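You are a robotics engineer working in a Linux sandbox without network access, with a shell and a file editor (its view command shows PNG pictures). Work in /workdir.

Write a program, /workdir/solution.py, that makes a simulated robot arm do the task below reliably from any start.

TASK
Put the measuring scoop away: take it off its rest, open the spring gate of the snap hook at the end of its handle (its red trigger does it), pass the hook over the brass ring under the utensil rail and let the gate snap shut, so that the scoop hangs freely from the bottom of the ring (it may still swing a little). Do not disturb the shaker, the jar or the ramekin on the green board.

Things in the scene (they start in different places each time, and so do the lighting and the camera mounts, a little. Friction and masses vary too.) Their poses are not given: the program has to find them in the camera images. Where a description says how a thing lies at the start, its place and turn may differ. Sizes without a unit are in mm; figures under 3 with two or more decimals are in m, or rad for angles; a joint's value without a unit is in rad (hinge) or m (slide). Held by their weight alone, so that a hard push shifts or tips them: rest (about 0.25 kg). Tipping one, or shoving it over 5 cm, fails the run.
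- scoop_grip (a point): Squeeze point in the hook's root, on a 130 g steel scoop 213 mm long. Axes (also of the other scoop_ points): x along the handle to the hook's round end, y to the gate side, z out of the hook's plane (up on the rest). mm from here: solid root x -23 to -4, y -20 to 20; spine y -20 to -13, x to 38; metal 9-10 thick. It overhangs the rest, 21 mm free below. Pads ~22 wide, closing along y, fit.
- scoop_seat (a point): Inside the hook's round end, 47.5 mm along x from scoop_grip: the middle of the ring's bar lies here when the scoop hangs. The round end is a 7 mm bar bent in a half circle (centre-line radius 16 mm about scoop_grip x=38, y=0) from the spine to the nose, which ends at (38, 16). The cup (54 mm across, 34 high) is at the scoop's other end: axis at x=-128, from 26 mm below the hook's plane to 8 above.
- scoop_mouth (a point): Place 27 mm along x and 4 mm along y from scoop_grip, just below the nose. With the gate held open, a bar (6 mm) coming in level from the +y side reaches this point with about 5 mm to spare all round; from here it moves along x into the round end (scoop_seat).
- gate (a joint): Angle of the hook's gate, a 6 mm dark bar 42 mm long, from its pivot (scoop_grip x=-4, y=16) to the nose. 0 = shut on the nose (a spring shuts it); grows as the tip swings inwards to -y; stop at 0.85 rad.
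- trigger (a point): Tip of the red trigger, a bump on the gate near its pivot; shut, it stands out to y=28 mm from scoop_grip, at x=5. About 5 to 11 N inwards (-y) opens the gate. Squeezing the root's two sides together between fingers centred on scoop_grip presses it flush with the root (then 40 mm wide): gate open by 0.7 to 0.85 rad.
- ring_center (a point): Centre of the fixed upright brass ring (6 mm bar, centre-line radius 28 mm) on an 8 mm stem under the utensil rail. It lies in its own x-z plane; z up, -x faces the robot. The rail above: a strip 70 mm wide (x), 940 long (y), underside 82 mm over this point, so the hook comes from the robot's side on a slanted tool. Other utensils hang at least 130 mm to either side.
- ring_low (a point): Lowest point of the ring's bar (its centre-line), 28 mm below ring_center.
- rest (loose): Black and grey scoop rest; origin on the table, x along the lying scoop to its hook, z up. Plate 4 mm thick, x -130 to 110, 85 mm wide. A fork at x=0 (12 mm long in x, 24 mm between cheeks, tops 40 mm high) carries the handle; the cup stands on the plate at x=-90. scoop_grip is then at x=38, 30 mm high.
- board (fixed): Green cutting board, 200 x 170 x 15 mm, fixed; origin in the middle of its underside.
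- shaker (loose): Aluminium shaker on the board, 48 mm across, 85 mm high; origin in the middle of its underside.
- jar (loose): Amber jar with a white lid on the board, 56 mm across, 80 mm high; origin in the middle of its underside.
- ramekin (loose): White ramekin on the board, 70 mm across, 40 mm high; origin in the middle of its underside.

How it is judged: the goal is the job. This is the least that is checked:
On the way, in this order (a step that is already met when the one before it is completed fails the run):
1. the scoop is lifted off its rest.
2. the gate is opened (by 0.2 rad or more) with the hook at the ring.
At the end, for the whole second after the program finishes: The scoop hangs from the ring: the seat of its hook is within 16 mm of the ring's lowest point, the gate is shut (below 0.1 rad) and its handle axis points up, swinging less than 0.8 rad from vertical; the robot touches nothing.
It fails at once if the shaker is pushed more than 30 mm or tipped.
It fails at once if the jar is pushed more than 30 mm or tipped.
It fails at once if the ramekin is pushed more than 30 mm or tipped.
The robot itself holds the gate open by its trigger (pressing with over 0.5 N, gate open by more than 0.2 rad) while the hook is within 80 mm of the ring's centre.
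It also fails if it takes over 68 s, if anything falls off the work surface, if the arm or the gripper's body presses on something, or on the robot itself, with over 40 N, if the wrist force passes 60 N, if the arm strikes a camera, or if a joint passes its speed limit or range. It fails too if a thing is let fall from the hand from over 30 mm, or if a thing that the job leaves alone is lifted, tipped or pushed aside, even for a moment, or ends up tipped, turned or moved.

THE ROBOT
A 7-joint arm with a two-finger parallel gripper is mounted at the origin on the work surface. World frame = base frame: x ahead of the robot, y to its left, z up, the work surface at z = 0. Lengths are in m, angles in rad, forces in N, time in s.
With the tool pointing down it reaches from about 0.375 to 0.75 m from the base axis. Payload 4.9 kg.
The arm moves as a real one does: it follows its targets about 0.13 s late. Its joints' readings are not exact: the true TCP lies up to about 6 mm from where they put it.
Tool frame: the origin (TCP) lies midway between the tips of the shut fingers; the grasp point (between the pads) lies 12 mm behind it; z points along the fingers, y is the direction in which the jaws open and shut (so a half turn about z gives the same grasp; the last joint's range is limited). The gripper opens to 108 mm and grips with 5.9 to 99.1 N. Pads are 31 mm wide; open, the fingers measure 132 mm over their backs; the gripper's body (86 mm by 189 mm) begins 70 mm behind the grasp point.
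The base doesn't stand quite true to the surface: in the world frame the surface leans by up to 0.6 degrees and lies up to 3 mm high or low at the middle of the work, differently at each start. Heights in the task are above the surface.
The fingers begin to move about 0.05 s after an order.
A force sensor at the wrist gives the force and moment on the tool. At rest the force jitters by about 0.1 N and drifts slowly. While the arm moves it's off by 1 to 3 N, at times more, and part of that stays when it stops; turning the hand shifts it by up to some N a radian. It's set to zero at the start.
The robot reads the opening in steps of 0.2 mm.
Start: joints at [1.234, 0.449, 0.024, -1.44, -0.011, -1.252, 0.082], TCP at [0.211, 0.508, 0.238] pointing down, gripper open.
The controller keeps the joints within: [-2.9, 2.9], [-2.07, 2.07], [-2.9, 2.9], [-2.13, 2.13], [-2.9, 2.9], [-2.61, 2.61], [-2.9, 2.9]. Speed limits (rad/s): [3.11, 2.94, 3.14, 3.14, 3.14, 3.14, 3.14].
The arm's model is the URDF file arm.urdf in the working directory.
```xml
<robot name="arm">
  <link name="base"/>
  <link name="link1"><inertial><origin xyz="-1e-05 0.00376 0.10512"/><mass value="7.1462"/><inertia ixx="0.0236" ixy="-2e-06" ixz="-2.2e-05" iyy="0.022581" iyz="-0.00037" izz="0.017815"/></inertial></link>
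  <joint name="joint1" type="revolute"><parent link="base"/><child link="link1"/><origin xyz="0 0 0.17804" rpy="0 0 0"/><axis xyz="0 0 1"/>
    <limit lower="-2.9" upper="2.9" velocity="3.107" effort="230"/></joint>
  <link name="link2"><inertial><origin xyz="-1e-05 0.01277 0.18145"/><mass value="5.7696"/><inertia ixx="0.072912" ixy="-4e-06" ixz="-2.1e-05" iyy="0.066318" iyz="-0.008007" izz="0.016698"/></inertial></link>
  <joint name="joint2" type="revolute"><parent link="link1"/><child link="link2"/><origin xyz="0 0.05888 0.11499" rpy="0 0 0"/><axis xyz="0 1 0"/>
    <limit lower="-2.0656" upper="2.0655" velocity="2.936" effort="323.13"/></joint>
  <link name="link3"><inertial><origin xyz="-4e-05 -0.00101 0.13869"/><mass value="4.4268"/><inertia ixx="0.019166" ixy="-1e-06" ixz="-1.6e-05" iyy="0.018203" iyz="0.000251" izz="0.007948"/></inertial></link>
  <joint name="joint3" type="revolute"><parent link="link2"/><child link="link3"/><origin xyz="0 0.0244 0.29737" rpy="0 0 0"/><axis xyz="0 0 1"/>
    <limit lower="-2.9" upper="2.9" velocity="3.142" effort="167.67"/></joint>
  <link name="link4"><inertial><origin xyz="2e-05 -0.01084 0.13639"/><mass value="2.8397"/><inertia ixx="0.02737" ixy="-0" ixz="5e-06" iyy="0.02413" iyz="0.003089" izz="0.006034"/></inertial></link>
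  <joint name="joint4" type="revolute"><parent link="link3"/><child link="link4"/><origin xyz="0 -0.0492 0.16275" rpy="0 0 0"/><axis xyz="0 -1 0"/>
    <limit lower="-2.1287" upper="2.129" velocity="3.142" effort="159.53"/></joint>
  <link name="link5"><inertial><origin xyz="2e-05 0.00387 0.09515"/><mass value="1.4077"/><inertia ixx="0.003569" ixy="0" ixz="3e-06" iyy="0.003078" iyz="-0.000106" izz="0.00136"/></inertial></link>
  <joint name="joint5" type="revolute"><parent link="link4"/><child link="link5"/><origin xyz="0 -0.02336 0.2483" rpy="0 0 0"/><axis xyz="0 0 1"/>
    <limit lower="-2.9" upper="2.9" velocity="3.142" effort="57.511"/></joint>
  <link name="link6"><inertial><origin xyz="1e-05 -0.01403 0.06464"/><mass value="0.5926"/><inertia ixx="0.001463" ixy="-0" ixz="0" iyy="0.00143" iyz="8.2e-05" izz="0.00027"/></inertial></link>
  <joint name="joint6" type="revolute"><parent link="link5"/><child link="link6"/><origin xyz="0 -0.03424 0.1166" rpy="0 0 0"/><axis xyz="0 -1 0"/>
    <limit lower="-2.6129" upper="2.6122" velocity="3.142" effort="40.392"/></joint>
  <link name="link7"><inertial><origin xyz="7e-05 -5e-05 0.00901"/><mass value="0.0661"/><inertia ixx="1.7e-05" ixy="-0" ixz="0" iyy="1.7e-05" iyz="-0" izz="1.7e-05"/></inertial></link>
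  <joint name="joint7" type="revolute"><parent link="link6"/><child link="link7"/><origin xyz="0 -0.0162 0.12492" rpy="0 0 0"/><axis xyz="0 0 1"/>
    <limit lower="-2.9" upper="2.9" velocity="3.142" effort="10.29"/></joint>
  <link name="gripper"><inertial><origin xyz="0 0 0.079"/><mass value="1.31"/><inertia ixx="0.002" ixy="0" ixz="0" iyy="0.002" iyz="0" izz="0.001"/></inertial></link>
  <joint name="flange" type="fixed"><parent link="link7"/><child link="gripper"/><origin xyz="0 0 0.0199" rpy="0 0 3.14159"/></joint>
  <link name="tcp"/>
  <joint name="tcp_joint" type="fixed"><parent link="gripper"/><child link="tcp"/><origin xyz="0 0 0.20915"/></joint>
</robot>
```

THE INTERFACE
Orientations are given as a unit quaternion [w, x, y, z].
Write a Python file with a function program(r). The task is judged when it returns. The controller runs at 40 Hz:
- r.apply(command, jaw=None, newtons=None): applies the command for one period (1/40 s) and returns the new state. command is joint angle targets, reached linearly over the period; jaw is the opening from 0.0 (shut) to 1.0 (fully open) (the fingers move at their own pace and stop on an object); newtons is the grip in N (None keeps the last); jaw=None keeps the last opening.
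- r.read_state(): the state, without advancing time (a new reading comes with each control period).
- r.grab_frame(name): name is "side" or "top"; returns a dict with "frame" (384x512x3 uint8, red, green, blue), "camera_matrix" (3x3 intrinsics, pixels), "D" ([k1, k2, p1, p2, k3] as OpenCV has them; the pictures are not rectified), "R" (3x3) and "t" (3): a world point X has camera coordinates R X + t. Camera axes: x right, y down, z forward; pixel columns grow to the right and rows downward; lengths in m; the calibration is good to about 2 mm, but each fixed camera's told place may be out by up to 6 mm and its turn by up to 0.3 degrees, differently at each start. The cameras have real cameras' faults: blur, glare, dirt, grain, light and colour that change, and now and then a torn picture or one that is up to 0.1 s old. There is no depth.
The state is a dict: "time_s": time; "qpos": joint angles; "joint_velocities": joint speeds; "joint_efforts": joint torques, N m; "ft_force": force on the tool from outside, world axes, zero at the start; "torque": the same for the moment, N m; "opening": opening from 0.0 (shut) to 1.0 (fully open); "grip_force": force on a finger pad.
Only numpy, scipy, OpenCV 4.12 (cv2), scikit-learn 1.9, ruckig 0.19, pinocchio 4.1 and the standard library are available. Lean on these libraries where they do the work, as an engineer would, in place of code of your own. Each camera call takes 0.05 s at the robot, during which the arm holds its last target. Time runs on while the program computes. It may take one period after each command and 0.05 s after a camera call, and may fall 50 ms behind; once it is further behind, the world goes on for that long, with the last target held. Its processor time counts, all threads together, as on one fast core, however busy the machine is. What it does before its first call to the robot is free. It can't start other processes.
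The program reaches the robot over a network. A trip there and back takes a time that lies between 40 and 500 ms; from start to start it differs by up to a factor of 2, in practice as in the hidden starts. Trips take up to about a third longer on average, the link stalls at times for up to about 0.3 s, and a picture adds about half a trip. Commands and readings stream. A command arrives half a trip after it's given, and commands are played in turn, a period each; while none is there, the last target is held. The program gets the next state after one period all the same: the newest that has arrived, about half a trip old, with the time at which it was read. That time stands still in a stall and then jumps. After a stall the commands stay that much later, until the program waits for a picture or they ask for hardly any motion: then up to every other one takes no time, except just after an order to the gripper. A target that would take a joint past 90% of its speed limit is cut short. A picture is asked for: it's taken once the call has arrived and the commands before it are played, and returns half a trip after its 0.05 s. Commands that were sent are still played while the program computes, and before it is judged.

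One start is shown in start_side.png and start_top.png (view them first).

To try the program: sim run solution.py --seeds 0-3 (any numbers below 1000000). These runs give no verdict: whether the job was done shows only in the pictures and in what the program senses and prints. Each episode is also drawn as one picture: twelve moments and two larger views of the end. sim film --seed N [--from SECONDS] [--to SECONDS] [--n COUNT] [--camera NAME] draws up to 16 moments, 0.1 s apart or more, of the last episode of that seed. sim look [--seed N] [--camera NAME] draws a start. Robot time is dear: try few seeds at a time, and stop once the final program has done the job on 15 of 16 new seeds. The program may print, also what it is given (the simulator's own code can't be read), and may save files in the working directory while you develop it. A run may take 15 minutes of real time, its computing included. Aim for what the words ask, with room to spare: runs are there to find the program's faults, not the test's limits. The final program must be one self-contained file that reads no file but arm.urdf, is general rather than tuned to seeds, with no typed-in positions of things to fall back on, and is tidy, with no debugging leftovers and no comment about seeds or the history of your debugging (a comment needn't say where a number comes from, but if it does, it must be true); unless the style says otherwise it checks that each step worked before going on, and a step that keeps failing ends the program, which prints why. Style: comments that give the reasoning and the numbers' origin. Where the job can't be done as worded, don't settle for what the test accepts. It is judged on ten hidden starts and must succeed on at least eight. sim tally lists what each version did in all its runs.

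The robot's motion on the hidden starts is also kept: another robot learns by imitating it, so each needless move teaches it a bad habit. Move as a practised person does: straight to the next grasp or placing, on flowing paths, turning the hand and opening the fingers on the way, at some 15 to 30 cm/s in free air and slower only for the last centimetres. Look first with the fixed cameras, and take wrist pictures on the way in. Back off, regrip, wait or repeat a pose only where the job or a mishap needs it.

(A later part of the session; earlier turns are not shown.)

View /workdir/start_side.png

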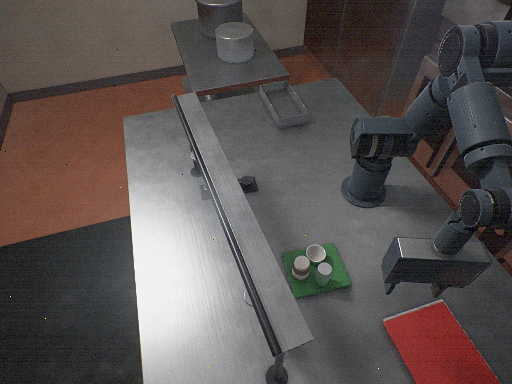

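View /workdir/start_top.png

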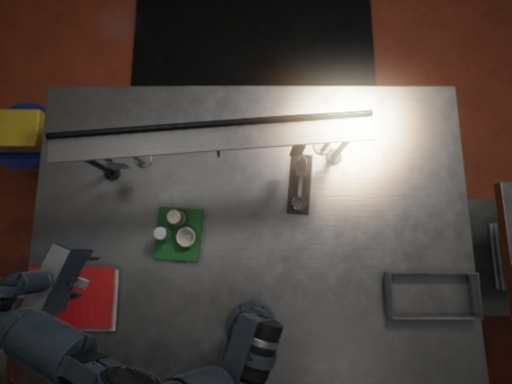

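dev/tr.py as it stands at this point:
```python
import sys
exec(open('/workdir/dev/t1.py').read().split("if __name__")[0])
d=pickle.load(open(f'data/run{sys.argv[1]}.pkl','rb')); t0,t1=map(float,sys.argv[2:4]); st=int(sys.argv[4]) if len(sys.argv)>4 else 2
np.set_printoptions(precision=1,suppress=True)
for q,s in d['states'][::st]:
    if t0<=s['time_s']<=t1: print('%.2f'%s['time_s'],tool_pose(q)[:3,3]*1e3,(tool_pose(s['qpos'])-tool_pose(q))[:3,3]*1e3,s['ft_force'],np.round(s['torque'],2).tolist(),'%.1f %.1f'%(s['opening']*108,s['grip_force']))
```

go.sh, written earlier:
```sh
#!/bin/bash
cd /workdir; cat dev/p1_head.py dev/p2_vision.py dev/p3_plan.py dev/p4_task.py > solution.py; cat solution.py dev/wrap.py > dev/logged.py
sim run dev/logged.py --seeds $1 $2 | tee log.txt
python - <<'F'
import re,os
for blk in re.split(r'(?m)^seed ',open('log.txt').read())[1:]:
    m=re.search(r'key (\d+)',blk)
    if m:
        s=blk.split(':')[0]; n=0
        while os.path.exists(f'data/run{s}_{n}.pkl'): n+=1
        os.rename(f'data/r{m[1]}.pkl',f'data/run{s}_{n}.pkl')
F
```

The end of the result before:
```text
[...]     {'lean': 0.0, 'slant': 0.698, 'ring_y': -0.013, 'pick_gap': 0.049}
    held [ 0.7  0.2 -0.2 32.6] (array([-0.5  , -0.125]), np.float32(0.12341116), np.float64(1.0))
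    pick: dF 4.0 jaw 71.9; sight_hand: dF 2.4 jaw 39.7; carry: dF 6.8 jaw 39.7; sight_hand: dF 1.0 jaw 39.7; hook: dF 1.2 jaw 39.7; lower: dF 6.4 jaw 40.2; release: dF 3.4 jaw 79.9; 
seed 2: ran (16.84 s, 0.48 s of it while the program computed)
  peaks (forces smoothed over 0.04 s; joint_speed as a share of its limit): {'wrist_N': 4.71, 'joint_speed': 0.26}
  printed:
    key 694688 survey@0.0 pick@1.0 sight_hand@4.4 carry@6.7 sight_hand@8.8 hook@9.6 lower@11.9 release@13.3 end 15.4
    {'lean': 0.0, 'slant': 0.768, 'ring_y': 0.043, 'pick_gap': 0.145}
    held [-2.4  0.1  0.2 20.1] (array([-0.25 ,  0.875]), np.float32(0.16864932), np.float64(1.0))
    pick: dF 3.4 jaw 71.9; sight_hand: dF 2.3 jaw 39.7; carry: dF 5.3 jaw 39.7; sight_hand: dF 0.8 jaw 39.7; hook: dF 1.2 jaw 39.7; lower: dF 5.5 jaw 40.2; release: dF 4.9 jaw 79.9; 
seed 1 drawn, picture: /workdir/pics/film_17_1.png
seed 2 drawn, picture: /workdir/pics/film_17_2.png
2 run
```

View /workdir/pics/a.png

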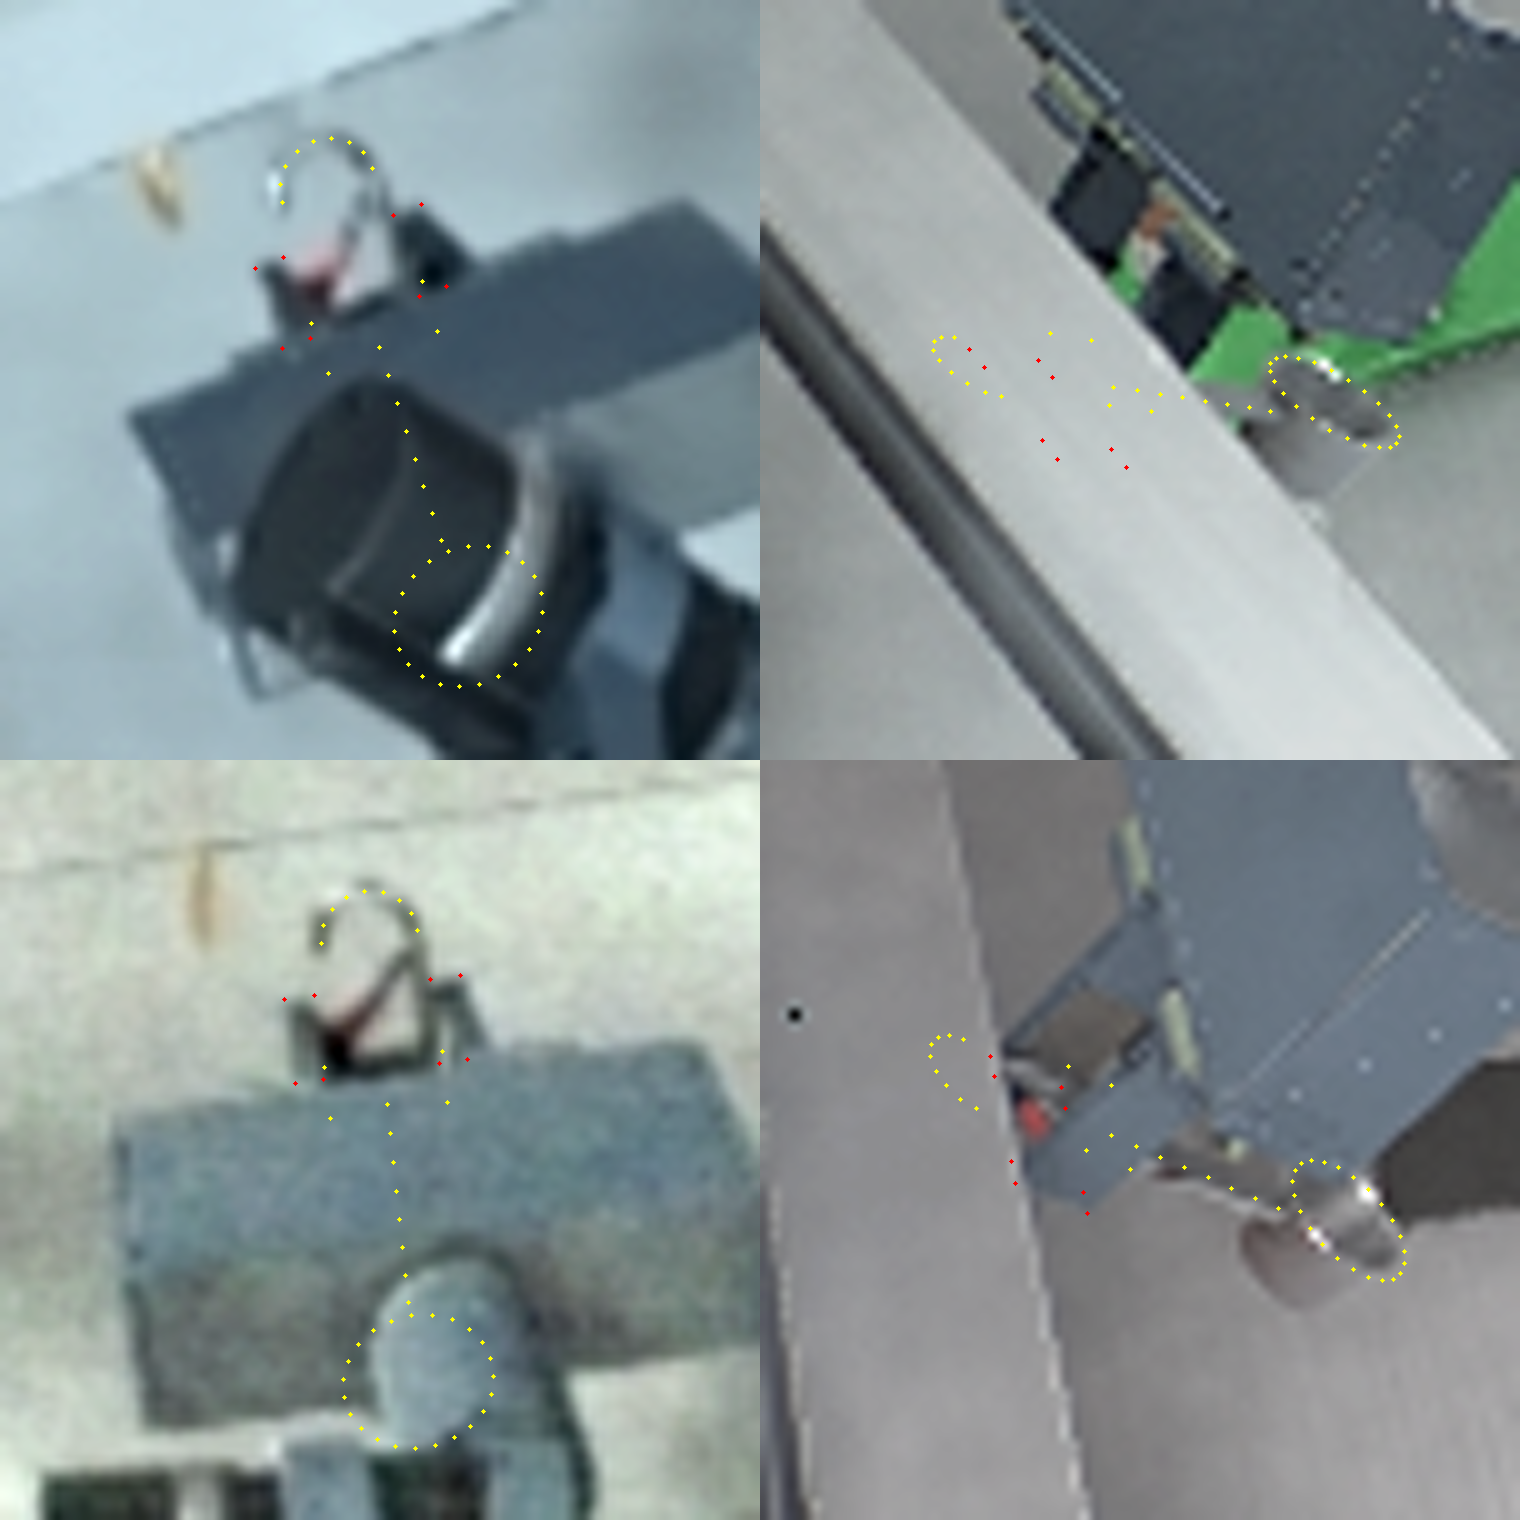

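View /workdir/pics/film_17_2.png

```bash
cd /workdir; python dev/tr.py 2_1 11.7 16 2; sim film --seed 2 --from 14 --to 15.5 --n 16 --camera side; python dev/t8.py 1_1 2_1
```

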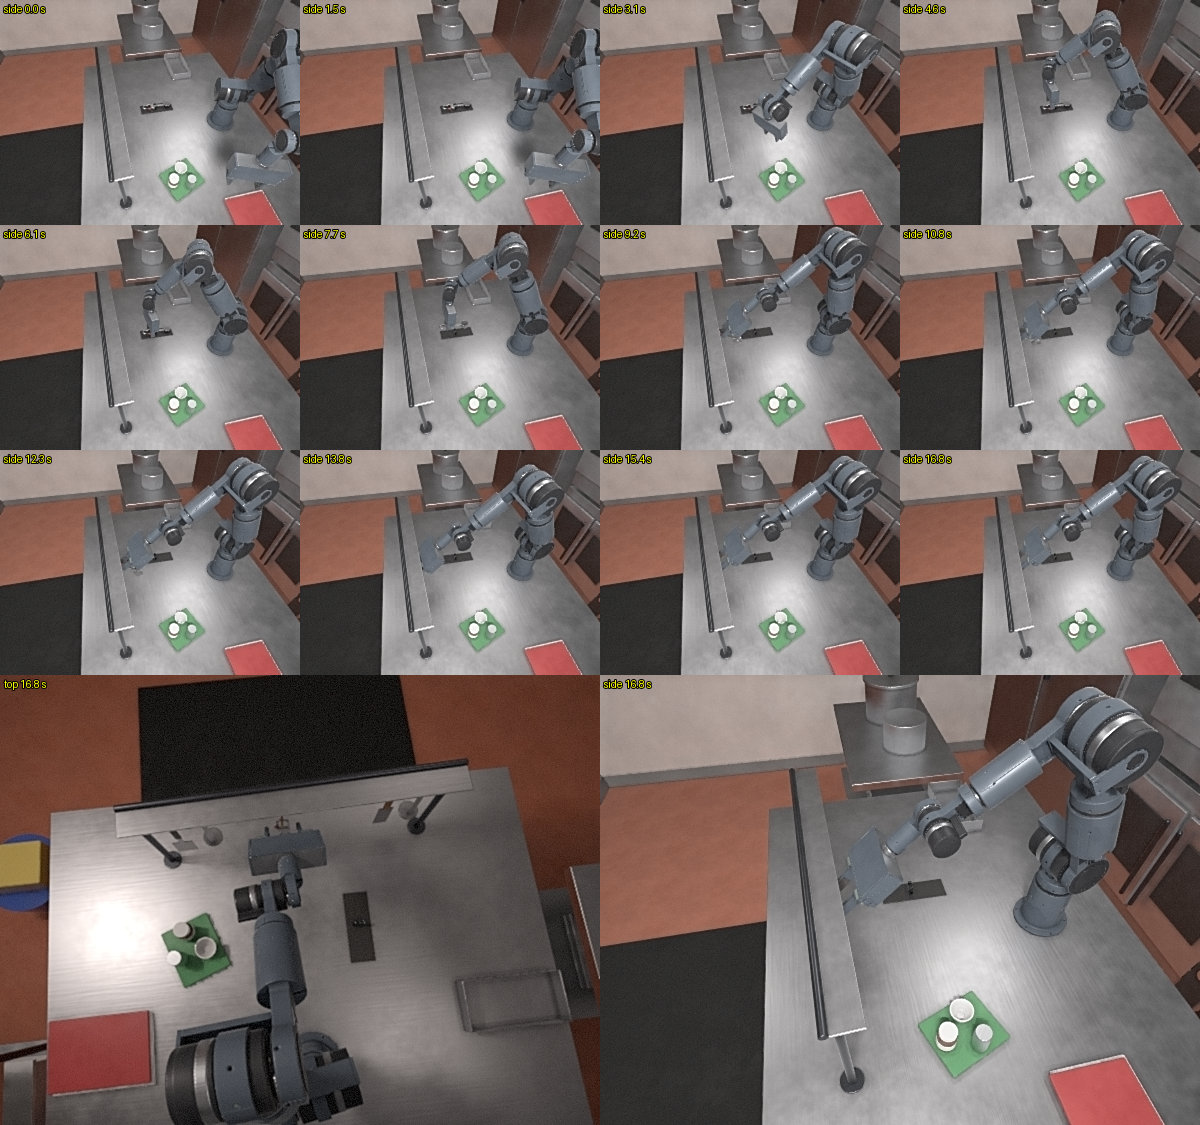

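```text
11.72 [678.9  10.8 236.4] [ 6.3 -2.3  6. ] [-0.8 -0.2 -1.5] [-0.05, 1.12, -0.0] 39.7 44.9
11.76 [678.3  11.  235.9] [ 5.9 -2.   5.7] [-0.7  0.  -1.6] [-0.04, 1.12, 0.0] 39.7 44.9
11.82 [678.1  11.1 235.7] [ 5.  -1.6  4.8] [-0.8 -0.8 -1.4] [-0.05, 1.12, -0.01] 39.7 44.9
11.87 [678.   11.1 235.6] [ 4.  -1.4  3.8] [-0.6 -0.9 -1.8] [-0.06, 1.11, -0.0] 39.7 44.9
11.91 [678.   11.1 235.6] [ 3.1 -1.1  3. ] [-0.9 -0.4 -1.7] [-0.06, 1.13, -0.0] 39.7 44.9
11.97 [678.1  11.3 235.5] [ 1.9 -1.   2.1] [-1.1 -0.2 -1.4] [-0.07, 1.12, -0.01] 39.7 44.9
12.03 [678.5  11.6 235. ] [ 0.5 -1.   1.6] [-1.3 -0.6 -2.1] [-0.06, 1.15, -0.01] 39.7 44.9
12.07 [679.3  12.  234.1] [-0.8 -1.2  2. ] [-1.4 -1.  -2. ] [-0.18, 1.24, -0.01] 40.0 13.4
12.10 [680.6  12.1 232.8] [-2.3 -1.2  3.1] [-1.1 -0.6 -2.2] [-0.04, 1.14, -0.02] 40.2 13.9
12.17 [682.2  12.2 231.1] [-4.1 -1.1  4.6] [-1.  -0.2 -2.3] [-0.06, 1.13, -0.02] 40.2 13.9
12.22 [684.   12.2 229.4] [-5.8 -1.   6.2] [-0.9 -0.7 -1.5] [-0.05, 1.12, -0.0] 40.2 13.9
12.27 [685.9  12.3 227.8] [-7.6 -0.9  7.5] [-0.7 -1.  -1.4] [-0.05, 1.1, -0.01] 40.2 13.9
12.29 [687.9  12.4 226.2] [-9.5 -0.9  8.7] [-1.3 -0.9 -1.8] [-0.06, 1.14, -0.01] 40.2 13.9
12.35 [689.9  12.4 224.7] [-10.8  -0.8   9. ] [-1.4 -0.6 -1.5] [-0.04, 1.15, -0.01] 40.2 13.9
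12.41 [691.9  12.5 223.3] [-11.3  -0.6   9.1] [-1.5 -0.  -1.3] [-0.03, 1.11, -0.0] 40.2 13.9
12.46 [694.   12.6 221.9] [-11.7  -0.6   8.9] [-0.8 -1.1 -1.6] [-0.05, 1.12, -0.01] 40.2 13.9
12.52 [696.2  12.7 220.7] [-11.7  -0.5   8.1] [-0.8 -1.6 -2.3] [-0.04, 1.12, 0.01] 40.2 13.9
12.57 [698.3  12.8 219.4] [-11.7  -0.3   7.2] [-0.7 -0.6 -2.4] [-0.04, 1.13, -0.01] 40.2 13.9
12.61 [700.6  12.8 218.3] [-12.6  -0.3   7.2] [-1.3 -1.2 -2.2] [-0.04, 1.13, -0.01] 40.2 13.9
12.67 [702.8  12.9 217.3] [-12.3  -0.3   6.7] [-1.1 -0.9 -1.1] [-0.06, 1.01, 0.0] 40.2 13.9
12.72 [705.1  13.  216.3] [-12.4  -0.4   6.5] [-1.3 -0.8  0.3] [-0.04, 0.88, -0.0] 40.2 14.0
12.76 [707.5  13.1 215.4] [-12.9  -0.5   6.4] [-1.5 -0.8  0.4] [-0.03, 0.9, -0.01] 40.2 14.0
12.82 [709.8  13.2 214.6] [-12.7  -0.6   6. ] [-2.3 -0.2  1.4] [-0.09, 0.74, -0.06] 40.2 14.0
12.87 [712.2  13.2 213.8] [-12.9  -0.6   5.6] [-2.4  0.2  1.4] [-0.07, 0.8, -0.05] 40.2 14.0
12.92 [714.6  13.3 213.2] [-13.1  -0.7   5.2] [-2.  -0.9  0.3] [-0.15, 0.71, -0.11] 40.2 13.9
12.96 [717.1  13.4 212.6] [-13.7  -0.7   4.9] [-2.2 -1.7  1.6] [-0.12, 0.71, -0.1] 40.2 14.0
13.02 [719.5  13.5 212.1] [-13.4  -0.7   4.3] [-2.3 -1.1  1.3] [-0.08, 0.73, -0.1] 40.2 14.0
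13.07 [721.9  13.6 211.7] [-13.3  -0.6   4. ] [-2.7 -1.3  1.6] [-0.12, 0.65, -0.12] 40.2 14.0
13.12 [723.9  13.6 211.4] [-12.9  -0.6   3.5] [-2.7 -1.3  2.4] [-0.13, 0.62, -0.15] 40.2 14.0
13.16 [725.4  13.7 211.3] [-12.3  -0.6   3.1] [-2.  -1.4  2.3] [-0.12, 0.65, -0.15] 40.2 14.0
13.20 [726.2  13.7 211.2] [-11.2  -0.6   2.6] [-2.9 -1.8  2.7] [-0.13, 0.57, -0.16] 40.2 14.0
13.27 [726.5  13.7 211.2] [-8.3 -0.5  1.8] [-3.1 -0.4  2.9] [-0.15, 0.6, -0.16] 40.2 14.0
13.32 [726.5  13.7 211.2] [-6.1 -0.4  1.2] [-2.3 -1.1  2.2] [-0.17, 0.65, -0.19] 40.2 14.0
13.36 [726.5  13.7 211.2] [-4.3 -0.3  0.8] [-3.4 -1.6  2.9] [-0.15, 0.6, -0.19] 40.2 14.0
13.41 [726.5  13.7 211.2] [-2.5 -0.2  0.4] [-3.  -1.7  2.3] [-0.16, 0.6, -0.19] 40.2 14.0
13.47 [726.5  13.7 211.2] [-1.1 -0.2  0.1] [-3.5 -1.7  3.7] [-0.17, 0.54, -0.19] 40.2 14.0
13.51 [726.5  13.7 211.2] [-0.5 -0.2  0. ] [-3.5 -1.5  3.8] [-0.18, 0.57, -0.2] 40.2 14.0
13.97 [726.5  13.7 211.2] [-0.1 -0.1  0.1] [-3.5 -2.3  3. ] [-0.23, 0.68, -0.27] 40.2 14.0
14.03 [726.5  13.7 211.2] [-0.1 -0.1  0.1] [-3.5 -2.3  2.7] [-0.22, 0.69, -0.27] 40.2 14.0
14.07 [726.5  13.7 211.2] [-0.1 -0.   0.1] [-3.5 -2.4  2.8] [-0.24, 0.7, -0.29] 40.2 14.0
14.12 [726.5  13.7 211.2] [-0.1  0.   0.1] [-0.9 -0.5 -0.1] [-0.09, 0.93, -0.03] 40.7 7.7
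14.18 [726.5  13.7 211.2] [-0.3  0.3 -0.5] [-1.3 -0.6 -1.9] [-0.08, 1.21, -0.01] 45.6 2.6
14.22 [726.5  13.7 211.2] [-0.3  0.5 -0.7] [-1.1 -0.7  0.1] [-0.04, 0.89, -0.01] 51.5 0.0
14.28 [726.5  13.7 211.2] [-0.3  0.5 -0.7] [-1.1 -0.7 -0.3] [-0.05, 0.93, -0.02] 57.8 0.0
14.32 [726.5  13.7 211.2] [-0.3  0.5 -0.7] [-1.  -0.5 -0.4] [-0.05, 0.92, -0.0] 64.2 0.0
14.38 [726.5  13.7 211.3] [-0.2  0.5 -0.8] [-1.  -0.8 -0.2] [-0.07, 0.92, -0.0] 70.7 0.0
14.43 [726.1  13.7 211.8] [ 0.2  0.5 -1.3] [-1.  -0.6 -0.2] [-0.04, 0.92, -0.02] 76.6 0.0
14.47 [725.3  13.7 213.1] [ 1.   0.6 -2.5] [-1.1 -0.6 -0.2] [-0.04, 0.94, -0.0] 78.7 0.0
14.53 [724.1  13.6 215. ] [ 2.3  0.6 -4.4] [-1.2 -0.4 -0.3] [-0.04, 0.92, 0.0] 79.7 0.0
14.57 [722.3  13.5 217.8] [ 4.1  0.7 -7.2] [-1.1 -0.6 -0.1] [-0.05, 0.92, -0.0] 79.9 0.0
14.62 [719.6  13.4 221.9] [  6.8   0.8 -11.2] [-1.2 -0.3 -0.4] [-0.05, 0.94, -0.03] 79.9 0.0
14.66 [716.2  13.3 227.2] [ 10.1   0.9 -15.9] [-0.6  0.  -0. ] [-0.06, 0.92, -0.01] 79.9 0.0
14.72 [712.4  13.1 233.3] [ 12.8   1.1 -20.3] [-0.8 -0.4 -0.3] [-0.04, 0.92, -0.01] 79.9 0.0
14.78 [708.3  12.9 239.5] [ 15.2   1.1 -24.5] [-1.1 -0.2 -0.4] [-0.05, 0.94, 0.0] 79.9 0.0
14.82 [704.4  12.7 245.7] [ 17.3   1.1 -28.1] [-1.3 -0.4 -1.4] [-0.04, 0.95, -0.0] 79.9 0.0
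14.86 [700.6  12.6 251.6] [ 18.6   1.  -30.5] [-0.7 -0.2 -1.3] [-0.04, 0.95, -0.01] 79.9 0.0
14.92 [697.4  12.4 256.6] [ 18.    0.8 -29.1] [-2.4 -0.5 -0.6] [-0.05, 0.95, -0.0] 79.9 0.0
14.97 [695.   12.3 260.3] [ 16.1   0.7 -25.2] [-2.5 -1.4 -0.2] [-0.06, 0.92, -0.01] 79.9 0.0
15.02 [693.4  12.3 262.8] [ 14.5   0.7 -21.9] [-1.9 -1.3  0.4] [-0.04, 0.92, -0.01] 79.9 0.0
15.05 [692.3  12.2 264.5] [ 13.1   0.7 -19.1] [-1.5 -1.   0.3] [-0.04, 0.93, -0.0] 79.9 0.0
15.12 [691.6  12.2 265.6] [  8.6   0.5 -11. ] [-1.5  0.   1.3] [-0.04, 0.91, -0.02] 79.9 0.0
15.18 [691.4  12.2 265.9] [ 6.1  0.5 -6.6] [-2.2  0.4  0.3] [-0.05, 0.9, -0.01] 79.9 0.0
15.23 [691.3  12.2 266. ] [ 3.7  0.4 -2.8] [-1.6 -0.4  0.6] [-0.04, 0.9, -0.01] 79.9 0.0
15.28 [691.3  12.2 266. ] [ 2.4  0.3 -1.2] [-2.  -0.5  0.4] [-0.05, 0.91, -0.0] 79.9 0.0
15.32 [691.3  12.2 266. ] [ 1.3  0.3 -0.2] [-1.5 -0.2  0.7] [-0.05, 0.93, -0.02] 79.9 0.0
15.37 [691.3  12.2 266. ] [0.8 0.2 0. ] [-1.4 -0.2  0.4] [-0.03, 0.94, -0.01] 79.9 0.0
15.42 [691.3  12.2 266. ] [ 0.4  0.1 -0.2] [-1.  -0.7  0.1] [-0.05, 0.93, -0.01] 79.9 0.0
picture: /workdir/pics/part_0_2.png
1_1 {'lean': 0.0, 'slant': 0.7, 'ring_y': -0.01, 'pick_gap': 0.05}
   err [-3.2  2.2 -1.5] chg [-3.2  2.2 -1.5] [(15, 0.28), (23, 0.16)]
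   err [-2.4  2.2 -1.6] chg [-1.3 -1.2 -0.4] [(14, 0.28), (12, 0.18)]
   err [-0.2  2.1 -2.2] chg [ 0.1 -1.1 -0.6] [(16, 0.13), (24, 0.32)]
   hook (array([-0.5, -0.1]), np.float32(0.12341116), np.float64(1.0)) [ 0.8  0.2 -0.2 30.2]
2_1 {'lean': 0.0, 'slant': 0.77, 'ring_y': 0.04, 'pick_gap': 0.15}
   err [ 0.1  0.5 -2. ] chg [ 0.1  0.5 -2. ] [(16, 0.32), (22, 0.22)]
   err [ 1.2  3.3 -1.4] chg [1.5 2.7 0. ] [(9, 0.16), (17, 0.26)]
   err [ 0.1  2.3 -0.7] chg [-0.1 -1.2  0.7] [(17, 0.12), (24, 0.27)]
   hook (array([-0.2,  0.9]), np.float32(0.16864932), np.float64(1.0)) [-2.4  0.1  0.2 20.7]
```

View /workdir/pics/a.png

```bash
cd /workdir; dev/go.sh 0,6,11 2>&1 | tail -30
```

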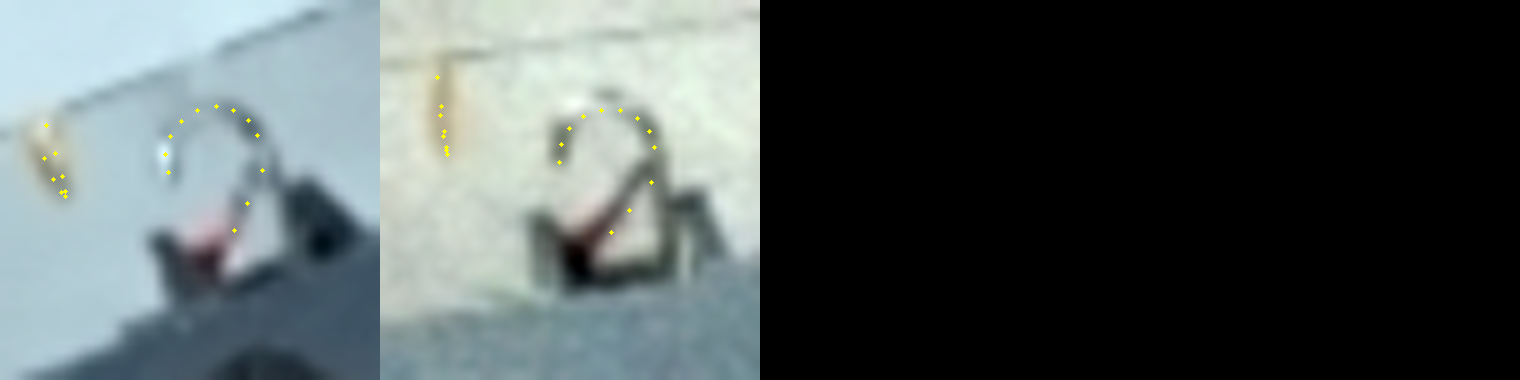

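```text
seed 0: ran (16.92 s, 0.57 s of it while the program computed)
  peaks (forces smoothed over 0.04 s; joint_speed as a share of its limit): {'wrist_N': 3.57, 'joint_speed': 0.43}
  printed:
    key 681503 survey@0.0 pick@1.1 sight_hand@4.4 carry@6.6 sight_hand@8.5 hook@9.3 lower@11.7 release@13.3 end 15.5
    {'lean': 0.14, 'slant': 0.593, 'ring_y': 0.074, 'pick_gap': 0.034}
    held [  1.7  -0.2  -0.2 -37. ] (array([ 0.625, -0.375]), np.float32(0.15836036), np.float64(1.0))
    pick: dF 6.9 jaw 71.9; sight_hand: dF 2.2 jaw 40.2; carry: dF 4.2 jaw 40.2; sight_hand: dF 1.0 jaw 40.2; hook: dF 1.4 jaw 40.2; lower: dF 5.0 jaw 40.2; release: dF 3.5 jaw 79.9; 
seed 6: ran (17.56 s, 0.57 s of it while the program computed)
  peaks (forces smoothed over 0.04 s; joint_speed as a share of its limit): {'wrist_N': 2.63, 'joint_speed': 0.25}
  printed:
    key 507457 survey@0.0 pick@0.9 sight_hand@4.6 carry@6.9 sight_hand@8.9 hook@9.7 lower@11.9 release@13.7 end 16.1
    {'lean': 0.209, 'slant': 0.559, 'ring_y': 0.023, 'pick_gap': 0.037}
    held [-1.2  0.1  0.  26.2] (array([-0.25,  0.5 ]), np.float32(0.15473534), np.float64(0.717948717948718))
    pick: dF 3.4 jaw 71.9; sight_hand: dF 1.9 jaw 39.7; carry: dF 3.5 jaw 39.7; sight_hand: dF 1.3 jaw 39.7; hook: dF 1.3 jaw 39.7; lower: dF 4.9 jaw 40.2; release: dF 4.2 jaw 79.9; 
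seed 11: ran (16.17 s, 0.57 s of it while the program computed)
  peaks (forces smoothed over 0.04 s; joint_speed as a share of its limit): {'wrist_N': 2.83, 'joint_speed': 0.36}
  printed:
    key 630839 survey@0.0 pick@1.1 sight_hand@3.4 carry@5.8 sight_hand@7.6 hook@8.4 lower@10.7 release@12.4 end 14.7
    {'lean': 0.209, 'slant': 0.559, 'ring_y': 0.079, 'pick_gap': 0.033}
    held [-0.7  0.1  0.1 12.3] (array([-0.25 ,  0.125]), np.float32(0.1387656), np.float64(1.0))
    pick: dF 3.6 jaw 71.9; sight_hand: dF 3.0 jaw 39.7; carry: dF 7.6 jaw 39.7; sight_hand: dF 1.4 jaw 39.7; hook: dF 1.4 jaw 39.7; lower: dF 4.8 jaw 40.2; release: dF 3.3 jaw 79.9; 
seed 0 drawn, picture: /workdir/pics/film_20_0.png
seed 6 drawn, picture: /workdir/pics/film_20_6.png
seed 11 drawn, picture: /workdir/pics/film_20_11.png
3 run
```

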